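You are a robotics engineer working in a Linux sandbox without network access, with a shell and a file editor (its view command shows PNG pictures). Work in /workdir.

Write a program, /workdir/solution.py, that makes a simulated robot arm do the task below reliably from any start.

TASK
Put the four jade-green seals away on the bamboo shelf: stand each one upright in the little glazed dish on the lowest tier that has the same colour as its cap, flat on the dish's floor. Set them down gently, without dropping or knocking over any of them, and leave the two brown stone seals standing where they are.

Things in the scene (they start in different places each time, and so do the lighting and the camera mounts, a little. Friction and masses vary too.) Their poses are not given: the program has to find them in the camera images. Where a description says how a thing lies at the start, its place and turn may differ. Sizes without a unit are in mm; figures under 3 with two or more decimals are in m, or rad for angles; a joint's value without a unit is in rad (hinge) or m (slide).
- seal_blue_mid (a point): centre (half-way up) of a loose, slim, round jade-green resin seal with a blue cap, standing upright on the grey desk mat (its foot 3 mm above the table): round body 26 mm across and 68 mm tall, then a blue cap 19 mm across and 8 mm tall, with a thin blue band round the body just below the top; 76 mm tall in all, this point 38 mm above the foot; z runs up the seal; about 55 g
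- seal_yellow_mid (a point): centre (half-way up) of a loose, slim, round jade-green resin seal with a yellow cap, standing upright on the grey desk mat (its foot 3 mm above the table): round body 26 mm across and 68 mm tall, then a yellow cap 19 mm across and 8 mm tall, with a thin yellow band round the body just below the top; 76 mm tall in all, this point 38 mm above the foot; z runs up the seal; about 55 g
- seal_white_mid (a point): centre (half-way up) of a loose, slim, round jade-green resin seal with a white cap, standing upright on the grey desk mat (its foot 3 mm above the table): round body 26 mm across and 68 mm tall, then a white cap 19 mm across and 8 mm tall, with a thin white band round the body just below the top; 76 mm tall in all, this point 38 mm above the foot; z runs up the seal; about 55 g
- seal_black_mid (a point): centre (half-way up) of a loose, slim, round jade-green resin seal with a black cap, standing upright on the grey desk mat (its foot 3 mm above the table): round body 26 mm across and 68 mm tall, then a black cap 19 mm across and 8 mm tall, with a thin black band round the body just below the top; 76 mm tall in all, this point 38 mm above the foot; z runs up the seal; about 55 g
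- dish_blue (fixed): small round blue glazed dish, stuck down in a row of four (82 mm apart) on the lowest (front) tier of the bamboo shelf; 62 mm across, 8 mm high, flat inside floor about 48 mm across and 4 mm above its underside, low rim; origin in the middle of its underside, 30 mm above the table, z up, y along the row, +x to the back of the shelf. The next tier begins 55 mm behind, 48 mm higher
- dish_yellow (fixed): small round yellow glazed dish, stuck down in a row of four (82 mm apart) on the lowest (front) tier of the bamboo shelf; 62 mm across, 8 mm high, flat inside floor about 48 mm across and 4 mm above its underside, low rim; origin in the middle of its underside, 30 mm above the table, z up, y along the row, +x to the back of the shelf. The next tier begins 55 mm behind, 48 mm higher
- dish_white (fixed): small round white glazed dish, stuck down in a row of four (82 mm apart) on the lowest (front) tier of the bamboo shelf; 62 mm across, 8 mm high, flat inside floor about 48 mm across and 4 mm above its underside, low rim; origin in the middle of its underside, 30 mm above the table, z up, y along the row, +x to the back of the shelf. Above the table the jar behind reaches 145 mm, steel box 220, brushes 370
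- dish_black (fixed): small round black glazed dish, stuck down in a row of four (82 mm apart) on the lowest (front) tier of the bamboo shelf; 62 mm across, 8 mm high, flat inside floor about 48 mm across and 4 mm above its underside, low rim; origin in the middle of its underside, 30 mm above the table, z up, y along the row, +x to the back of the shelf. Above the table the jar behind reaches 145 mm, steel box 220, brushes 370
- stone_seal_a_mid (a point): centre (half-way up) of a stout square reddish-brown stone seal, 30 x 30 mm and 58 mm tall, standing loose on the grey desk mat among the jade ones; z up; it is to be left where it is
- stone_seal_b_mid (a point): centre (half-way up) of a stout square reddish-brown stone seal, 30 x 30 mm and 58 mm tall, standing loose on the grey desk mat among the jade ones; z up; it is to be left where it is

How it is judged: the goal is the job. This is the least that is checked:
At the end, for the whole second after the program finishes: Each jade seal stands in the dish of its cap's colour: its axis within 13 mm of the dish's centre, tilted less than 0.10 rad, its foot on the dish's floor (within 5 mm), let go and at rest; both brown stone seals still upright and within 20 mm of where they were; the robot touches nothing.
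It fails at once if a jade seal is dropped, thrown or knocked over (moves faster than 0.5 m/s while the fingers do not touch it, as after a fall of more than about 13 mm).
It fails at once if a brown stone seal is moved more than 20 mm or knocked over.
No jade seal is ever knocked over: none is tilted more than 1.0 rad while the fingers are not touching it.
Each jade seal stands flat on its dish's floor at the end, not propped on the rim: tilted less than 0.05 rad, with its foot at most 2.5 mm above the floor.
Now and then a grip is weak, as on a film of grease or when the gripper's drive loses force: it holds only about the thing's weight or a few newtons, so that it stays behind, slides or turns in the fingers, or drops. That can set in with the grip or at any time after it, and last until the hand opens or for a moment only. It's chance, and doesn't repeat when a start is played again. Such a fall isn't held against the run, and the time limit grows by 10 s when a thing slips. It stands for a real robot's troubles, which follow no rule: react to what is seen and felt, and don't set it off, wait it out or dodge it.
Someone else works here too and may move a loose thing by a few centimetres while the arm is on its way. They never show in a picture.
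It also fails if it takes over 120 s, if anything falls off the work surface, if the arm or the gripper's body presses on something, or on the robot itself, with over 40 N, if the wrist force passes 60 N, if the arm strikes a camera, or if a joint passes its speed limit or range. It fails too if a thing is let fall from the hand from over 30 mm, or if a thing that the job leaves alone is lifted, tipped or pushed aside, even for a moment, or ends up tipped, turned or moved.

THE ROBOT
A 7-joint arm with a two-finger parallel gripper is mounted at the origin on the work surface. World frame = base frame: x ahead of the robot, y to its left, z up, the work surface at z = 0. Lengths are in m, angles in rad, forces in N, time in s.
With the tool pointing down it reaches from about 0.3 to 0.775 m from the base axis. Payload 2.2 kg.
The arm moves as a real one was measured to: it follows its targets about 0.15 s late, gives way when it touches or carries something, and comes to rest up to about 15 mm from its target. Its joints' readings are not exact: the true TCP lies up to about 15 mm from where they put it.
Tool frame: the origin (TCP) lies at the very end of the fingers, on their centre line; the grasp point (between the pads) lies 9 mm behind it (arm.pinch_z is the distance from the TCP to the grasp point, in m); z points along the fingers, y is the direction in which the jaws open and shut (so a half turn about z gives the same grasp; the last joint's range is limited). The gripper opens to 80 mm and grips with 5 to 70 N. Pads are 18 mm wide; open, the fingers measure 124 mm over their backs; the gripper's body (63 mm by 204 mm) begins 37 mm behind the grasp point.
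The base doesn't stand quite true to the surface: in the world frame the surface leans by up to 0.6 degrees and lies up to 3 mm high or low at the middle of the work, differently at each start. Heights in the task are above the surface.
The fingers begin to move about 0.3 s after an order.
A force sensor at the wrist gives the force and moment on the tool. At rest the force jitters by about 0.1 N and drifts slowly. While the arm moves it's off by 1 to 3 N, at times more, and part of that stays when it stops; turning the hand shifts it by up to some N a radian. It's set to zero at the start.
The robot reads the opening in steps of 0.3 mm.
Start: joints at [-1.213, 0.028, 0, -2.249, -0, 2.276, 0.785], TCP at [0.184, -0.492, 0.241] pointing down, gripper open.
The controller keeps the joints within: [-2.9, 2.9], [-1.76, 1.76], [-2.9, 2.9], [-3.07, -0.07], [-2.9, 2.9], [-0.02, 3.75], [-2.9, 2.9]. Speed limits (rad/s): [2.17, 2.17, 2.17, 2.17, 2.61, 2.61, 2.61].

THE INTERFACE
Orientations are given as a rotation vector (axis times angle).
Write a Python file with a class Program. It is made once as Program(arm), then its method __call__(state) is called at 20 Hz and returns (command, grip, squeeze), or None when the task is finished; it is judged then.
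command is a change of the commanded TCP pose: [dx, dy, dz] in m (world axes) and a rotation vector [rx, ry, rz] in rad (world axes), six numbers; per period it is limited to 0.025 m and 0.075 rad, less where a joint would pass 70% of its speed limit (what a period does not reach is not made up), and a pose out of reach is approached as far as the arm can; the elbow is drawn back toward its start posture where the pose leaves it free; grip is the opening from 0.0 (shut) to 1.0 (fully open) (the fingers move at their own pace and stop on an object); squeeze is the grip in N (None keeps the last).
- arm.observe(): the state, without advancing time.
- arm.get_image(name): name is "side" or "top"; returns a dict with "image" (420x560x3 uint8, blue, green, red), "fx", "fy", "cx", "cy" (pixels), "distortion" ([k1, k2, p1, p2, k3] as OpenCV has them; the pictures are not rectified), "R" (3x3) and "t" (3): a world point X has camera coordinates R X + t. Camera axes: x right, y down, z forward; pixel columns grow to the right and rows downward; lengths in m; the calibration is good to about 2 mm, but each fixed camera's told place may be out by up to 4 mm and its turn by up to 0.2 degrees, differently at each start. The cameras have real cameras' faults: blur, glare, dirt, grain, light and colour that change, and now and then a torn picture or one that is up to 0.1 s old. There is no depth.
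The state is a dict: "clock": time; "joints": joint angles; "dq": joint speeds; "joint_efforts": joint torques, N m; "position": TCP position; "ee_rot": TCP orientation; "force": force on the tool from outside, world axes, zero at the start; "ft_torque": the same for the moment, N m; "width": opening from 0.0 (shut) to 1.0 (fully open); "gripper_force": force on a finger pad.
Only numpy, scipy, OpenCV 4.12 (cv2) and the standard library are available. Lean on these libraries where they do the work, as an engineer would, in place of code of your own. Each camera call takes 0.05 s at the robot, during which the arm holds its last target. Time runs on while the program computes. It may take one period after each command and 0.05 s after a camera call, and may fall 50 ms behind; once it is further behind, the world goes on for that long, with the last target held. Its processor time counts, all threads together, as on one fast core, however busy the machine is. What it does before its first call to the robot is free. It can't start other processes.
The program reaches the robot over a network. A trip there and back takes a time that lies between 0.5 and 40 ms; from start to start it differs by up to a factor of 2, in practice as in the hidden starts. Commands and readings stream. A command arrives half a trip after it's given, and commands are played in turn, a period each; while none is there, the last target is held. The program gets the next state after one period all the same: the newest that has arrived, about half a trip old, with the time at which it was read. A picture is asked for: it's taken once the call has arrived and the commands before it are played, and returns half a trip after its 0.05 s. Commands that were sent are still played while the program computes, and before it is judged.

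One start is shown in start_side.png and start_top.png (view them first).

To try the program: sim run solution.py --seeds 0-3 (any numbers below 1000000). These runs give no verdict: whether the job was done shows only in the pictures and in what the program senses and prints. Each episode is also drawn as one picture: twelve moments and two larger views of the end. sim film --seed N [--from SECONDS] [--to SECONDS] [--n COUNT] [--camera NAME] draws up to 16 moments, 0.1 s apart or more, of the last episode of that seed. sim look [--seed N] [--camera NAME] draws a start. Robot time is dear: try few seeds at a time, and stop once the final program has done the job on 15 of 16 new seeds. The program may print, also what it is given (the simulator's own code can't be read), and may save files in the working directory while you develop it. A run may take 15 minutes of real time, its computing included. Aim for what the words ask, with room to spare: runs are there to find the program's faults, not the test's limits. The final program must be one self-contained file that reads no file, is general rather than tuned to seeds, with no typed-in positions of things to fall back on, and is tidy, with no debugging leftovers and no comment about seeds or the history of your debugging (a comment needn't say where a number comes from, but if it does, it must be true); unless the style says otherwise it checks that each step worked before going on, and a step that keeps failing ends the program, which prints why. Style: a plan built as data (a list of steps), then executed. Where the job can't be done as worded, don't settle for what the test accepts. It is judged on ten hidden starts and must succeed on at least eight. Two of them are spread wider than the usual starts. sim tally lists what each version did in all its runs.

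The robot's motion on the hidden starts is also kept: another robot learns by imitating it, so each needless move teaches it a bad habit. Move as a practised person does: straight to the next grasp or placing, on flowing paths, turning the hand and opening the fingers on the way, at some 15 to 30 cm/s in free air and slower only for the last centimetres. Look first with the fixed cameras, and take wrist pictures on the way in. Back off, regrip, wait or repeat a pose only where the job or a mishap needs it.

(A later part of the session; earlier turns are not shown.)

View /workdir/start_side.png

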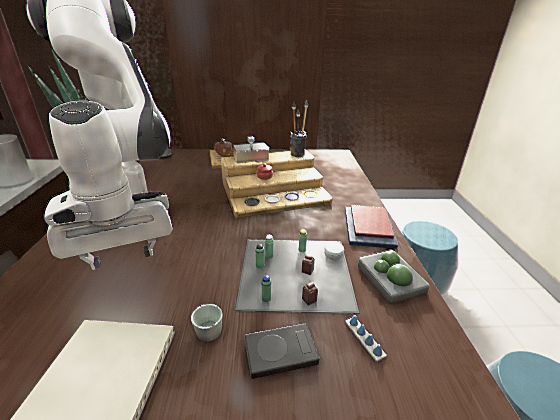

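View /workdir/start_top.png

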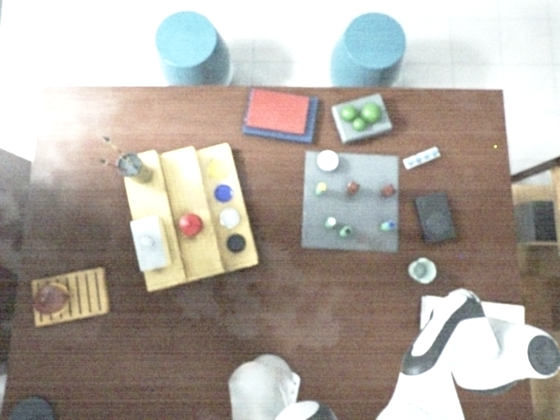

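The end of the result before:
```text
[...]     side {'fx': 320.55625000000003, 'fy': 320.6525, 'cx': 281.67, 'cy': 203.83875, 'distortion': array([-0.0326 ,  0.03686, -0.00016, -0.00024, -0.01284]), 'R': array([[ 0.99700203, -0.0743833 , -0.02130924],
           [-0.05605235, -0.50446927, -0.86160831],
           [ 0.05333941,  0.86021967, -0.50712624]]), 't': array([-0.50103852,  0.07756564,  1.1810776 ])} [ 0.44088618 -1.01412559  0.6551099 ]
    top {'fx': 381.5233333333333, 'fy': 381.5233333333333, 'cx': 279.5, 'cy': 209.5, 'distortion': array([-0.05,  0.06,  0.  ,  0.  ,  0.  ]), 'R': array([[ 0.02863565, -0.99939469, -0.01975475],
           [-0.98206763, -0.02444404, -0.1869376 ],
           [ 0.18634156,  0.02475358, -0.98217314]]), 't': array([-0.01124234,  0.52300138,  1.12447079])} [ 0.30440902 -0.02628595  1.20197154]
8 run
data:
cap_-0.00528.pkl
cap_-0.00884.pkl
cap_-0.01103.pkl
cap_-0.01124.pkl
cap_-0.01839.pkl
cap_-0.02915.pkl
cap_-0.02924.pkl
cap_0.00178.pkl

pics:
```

```bash
cd /workdir; i=0; for n in -0.01839 0.00178 -0.02924 -0.00528 -0.00884 -0.01103 -0.02915 -0.01124; do mv data/cap_$n.pkl data/s$i.pkl; i=$((i+1)); done
cat > v.py <<'E'
import pickle,cv2,numpy as np
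T=[];S=[]
for i in range(8):
    d=pickle.load(open(f'data/s{i}.pkl','rb'))
    T.append(cv2.resize(d['top'][0]['image'][100:320,90:450],None,fx=2.5,fy=2.5,interpolation=cv2.INTER_CUBIC))
    S.append(cv2.resize(d['side'][0]['image'][150:340,180:400],None,fx=2.6,fy=2.6,interpolation=cv2.INTER_CUBIC))
cv2.imwrite('pics/t.png',np.vstack([np.hstack(T[k:k+2]) for k in (0,2,4,6)]))
cv2.imwrite('pics/s.png',np.vstack([np.hstack(S[k:k+4]) for k in (0,4)]))
E
python3 v.py
```

View /workdir/pics/t.png

View /workdir/pics/s.png

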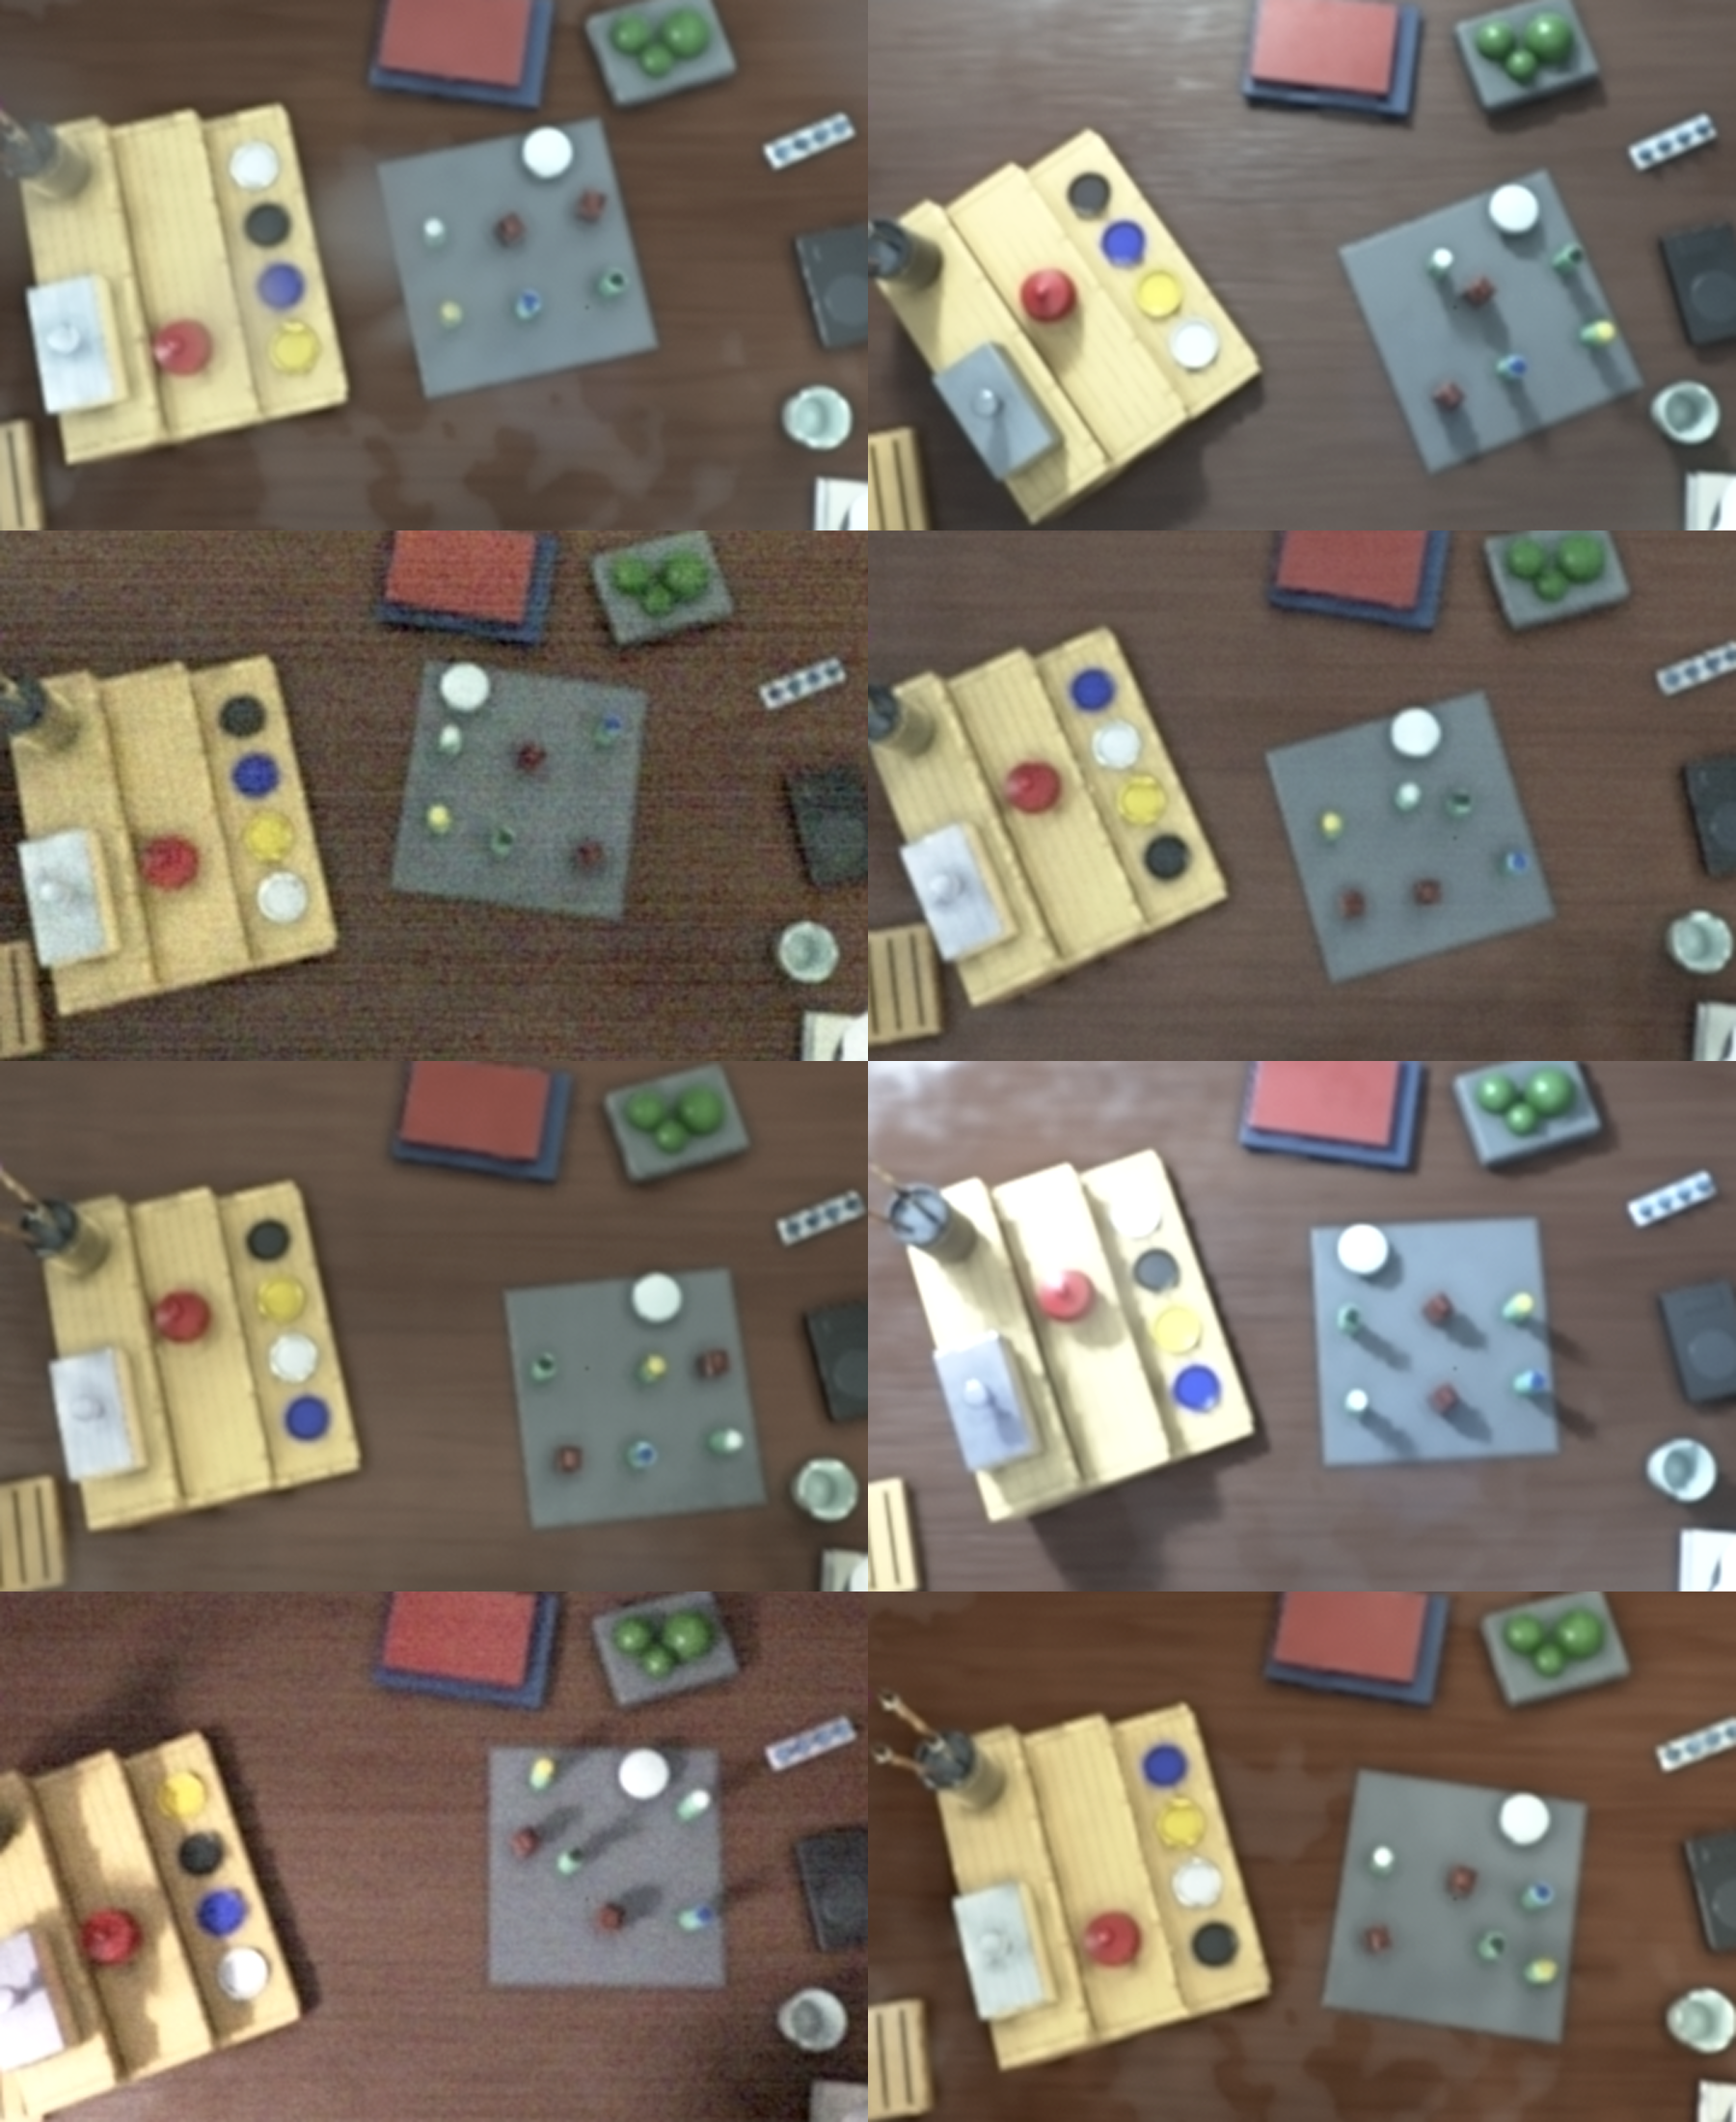

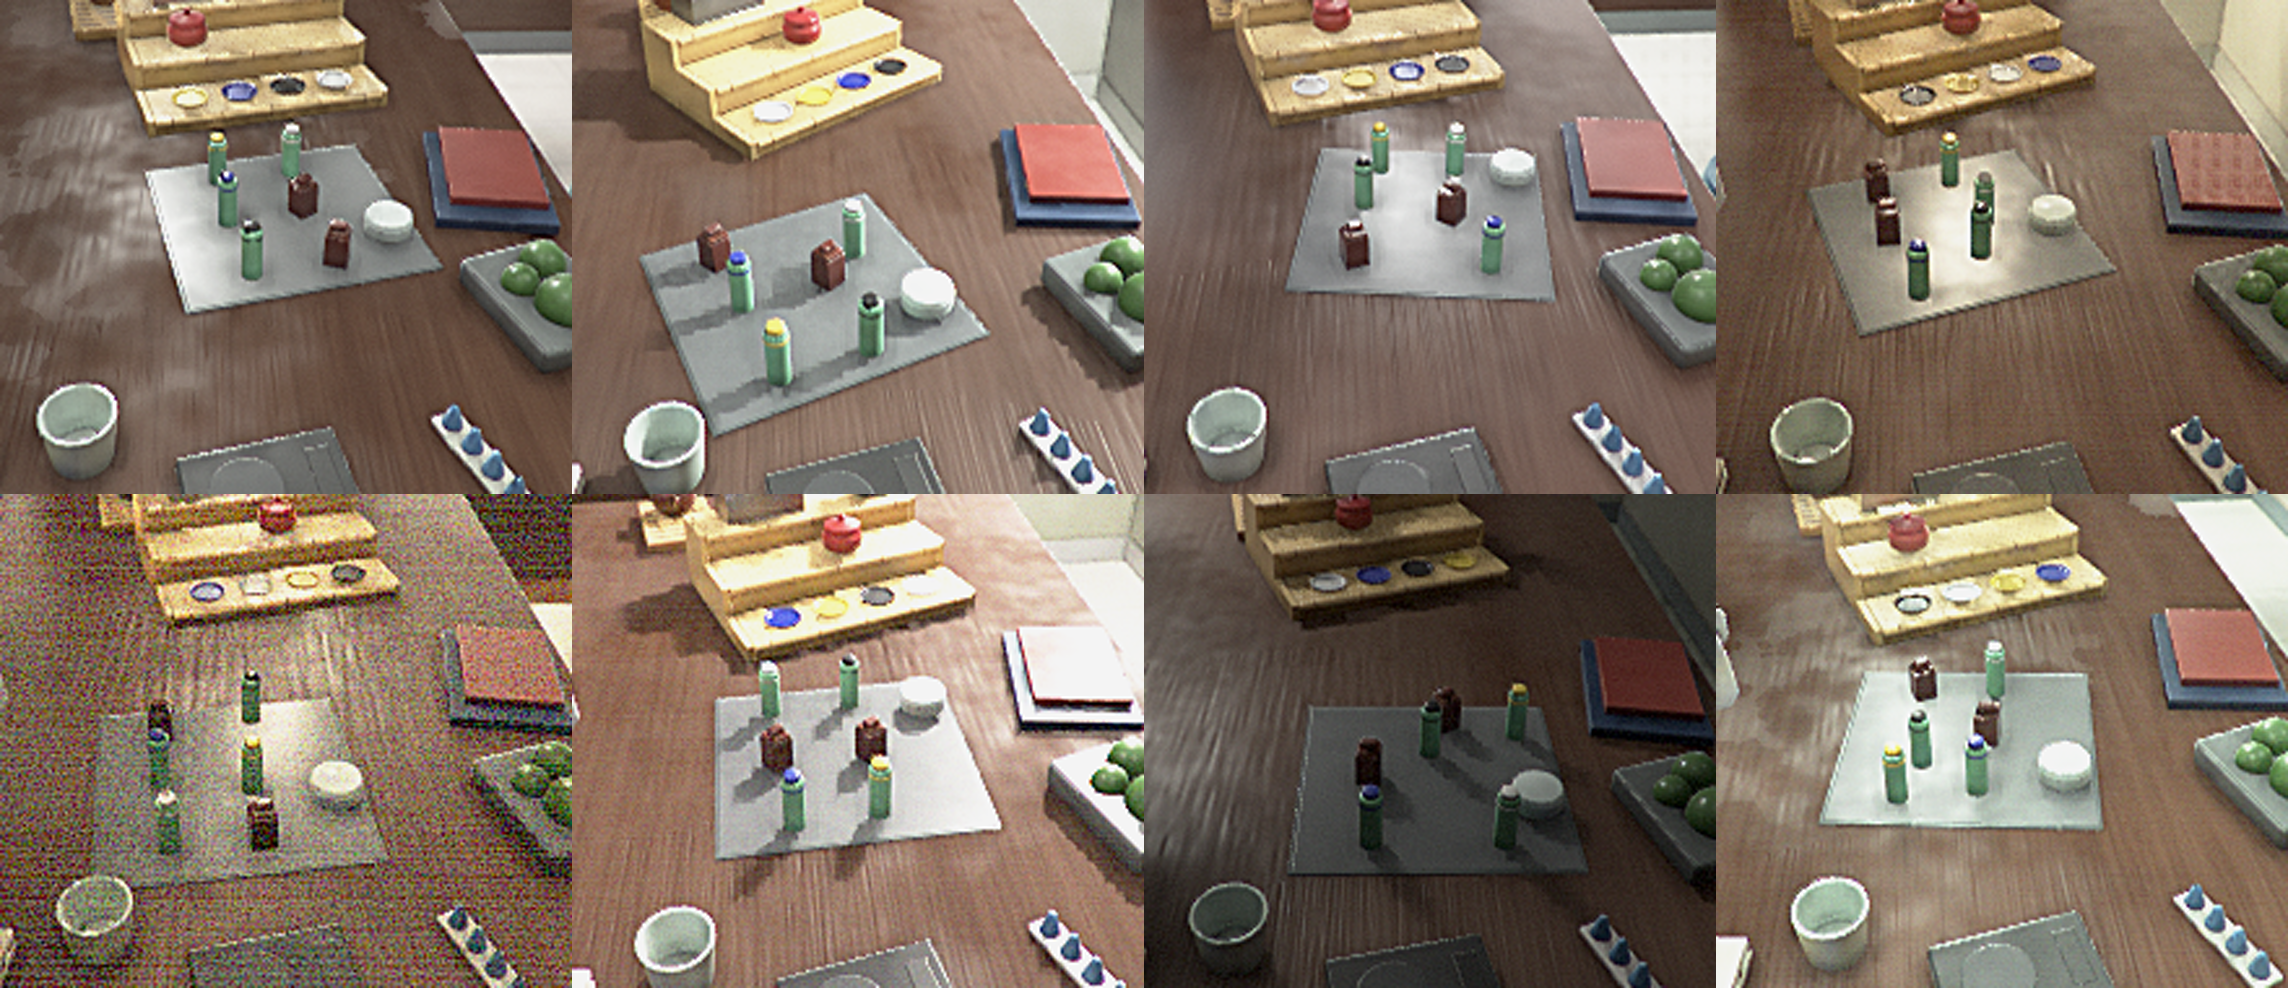

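```bash
cd /workdir; cat > cap2.py <<'E'
import pickle, numpy as np
from scipy.spatial.transform import Rotation as Ro
def down(y): return Ro.from_euler('z',y)*Ro.from_euler('x',np.pi)
class Program:
    def __init__(s, arm):
        s.arm=arm; s.g=s.run(); s.log=[]; s.shots=[]
    def __call__(s, st):
        s.st=st
        return next(s.g,None)
    def shot(s):
        s.shots.append(dict(st=s.arm.observe(),side=[s.arm.get_image('side') for _ in range(2)],top=[s.arm.get_image('top') for _ in range(2)]))
    def run(s):
        p=s.st['position'].copy(); R=Ro.from_rotvec(s.st['ee_rot']); s.shot()
        for tgt,yaw,g in [((.42,-.3,.2),-.6,1),((.52,-.15,.14),0,1),((.52,-.15,.14),-.6,1),((.52,-.15,.14),-1.2,1),((.52,-.15,.14),-1.57,.7),((.52,-.15,.14),.6,.7),((.6,-.05,.13),0,.7),((.52,.13,.16),-1.3,.33),((.52,.13,.15),-1.3,.33),((.525,.13,.15),-1.3,.33)]:
            tgt=np.array(tgt); d=tgt-p; r=(down(yaw)*R.inv()).as_rotvec()
            n=int(max(np.linalg.norm(d)/.2,np.linalg.norm(r)/.7,.4)*20)
            u=np.linspace(0,1,n+1); u=u**3*(10-15*u+6*u*u)
            for du in list(np.diff(u))+[0]*14:
                p=p+d*du; R=Ro.from_rotvec(r*du)*R
                s.log.append((s.st,p,R.as_rotvec()))
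                yield np.r_[d*du,r*du],g,20
            print(np.round((s.st['position']-p)*1e3,1),np.round((Ro.from_rotvec(s.st['ee_rot'])*R.inv()).as_rotvec(),4),s.st['force'].round(2))
            s.shot()
        pickle.dump((s.shots,s.log),open('data/h_%.5f.pkl'%s.shots[0]['top'][0]['t'][0],'wb'))
E
sim run cap2.py --seeds 0-1; mv data/h_-0.01839.pkl data/h0.pkl; mv data/h_0.00178.pkl data/h1.pkl
cat > v2.py <<'E'
import pickle,cv2,numpy as np,sys
from scipy.spatial.transform import Rotation as Ro
def proj(c,X):
    return cv2.projectPoints(np.array(X,float).reshape(-1,3),cv2.Rodrigues(c['R'])[0],c['t'],np.array([[c['fx'],0,c['cx']],[0,c['fy'],c['cy']],[0,0,1]]),c['distortion'])[0].reshape(-1,2)
shots,log=pickle.load(open(f'data/h{sys.argv[1]}.pkl','rb'))
for cam in('side','top'):
    T=[]
    for s in shots[:9]:
        c=s[cam][0]; p=s['st']['position'];R=Ro.from_rotvec(s['st']['ee_rot'])
        u=proj(c,p+[0,0,.07])[0].astype(int); h=60;k=5
        im=cv2.copyMakeBorder(c['image'],200,200,200,200,0)[u[1]+200-h:u[1]+200+h,u[0]+200-h:u[0]+200+h]
        im=cv2.resize(im,None,fx=k,fy=k,interpolation=cv2.INTER_CUBIC)
        w=s['st']['width']*.04
        for X in [(0,0,0),(0,w,0),(0,-w,0)]+[(a*.0315,b*.102,z) for a in(-1,1) for b in(-1,1) for z in(-.046,)]:
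            q=(proj(c,p+R.apply(X))[0]-u+h+.5)*k-.5
            cv2.circle(im,tuple(q.round().astype(int)),2,(0,0,255),-1)
        T.append(im)
    cv2.imwrite(f'pics/{cam}.png',np.vstack([np.hstack(T[k:k+3]) for k in(0,3,6)]))
E
python3 v2.py 1
```

View /workdir/pics/side.png

View /workdir/pics/top.png

```text
seed 0: ran (22.12 s)
  peaks (forces smoothed over 0.04 s; joint_speed as a share of its limit): {'wrist_N': 2.21, 'joint_speed': 0.63}
  printed:
    [-3.6  2.9  0.4] [ 0.0103  0.0041 -0.0137] [-0.43  0.1  -0.34]
    [-3.4  0.9 -0.8] [ 0.0032  0.0097 -0.0144] [-0.53 -0.06 -0.19]
    [-3.1 -1.3 -2.4] [-0.0023  0.0146  0.0264] [-0.33  0.17 -0.06]
    [-3.1 -1.4 -2.7] [-0.0047  0.0162  0.0272] [ 0.15  0.12 -0.03]
    [-3.  -1.2 -2.6] [-0.0059  0.0163  0.0271] [ 0.09 -0.08 -0.01]
    [-2.   0.6 -1.3] [ 0.0081  0.0091 -0.0157] [-0.69 -0.53 -0.05]
    [ 0.7 -1.6 -1.7] [-0.0044 -0.0243  0.0266] [-0.79 -0.12 -0.11]
    [ 5.9 -0.4 -4.4] [-0.0099 -0.0068  0.0272] [-0.11 -0.03 -0.18]
    [ 0.  -1.9  0.3] [-0.013   0.0062  0.0264] [-0.05  0.12 -0.09]
    [-4.5 -1.9  0.5] [-0.0128  0.0054  0.026 ] [0.24 0.09 0.  ]
seed 1: ran (22.25 s)
  peaks (forces smoothed over 0.04 s; joint_speed as a share of its limit): {'wrist_N': 2.45, 'joint_speed': 0.63}
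  printed:
    [-3.6  2.9  0.4] [ 0.0103  0.0041 -0.0137] [ 0.12  0.27 -0.09]
    [-3.3  0.9 -1. ] [ 0.0033  0.0094 -0.0144] [ 0.22  0.59 -0.08]
    [-3.  -1.4 -2.5] [-0.0023  0.0143  0.0263] [-0.01  0.29  0.12]
    [-3.  -1.5 -2.9] [-0.0047  0.0159  0.0272] [-0.02  0.07  0.01]
    [-2.9 -1.3 -2.8] [-0.006   0.0162  0.0271] [-0.1  -0.1  -0.05]
    [-1.8  0.6 -1.5] [ 0.0082  0.0089 -0.0156] [0.04 0.59 0.03]
    [ 0.7 -1.6 -1.7] [-0.0044 -0.0243  0.0266] [ 0.15  0.3  -0.14]
    [ 5.9 -0.4 -4.4] [-0.0099 -0.0068  0.0272] [ 0.07  0.16 -0.01]
    [ 0.1 -1.9  0.3] [-0.013   0.0062  0.0264] [ 0.13 -0.03 -0.12]
    [-4.5 -1.9  0.5] [-0.0128  0.0054  0.026 ] [ 0.13 -0.06  0.  ]
seed 0 drawn, picture: /workdir/pics/film_10_0.png
seed 1 drawn, picture: /workdir/pics/film_10_1.png
2 run
```

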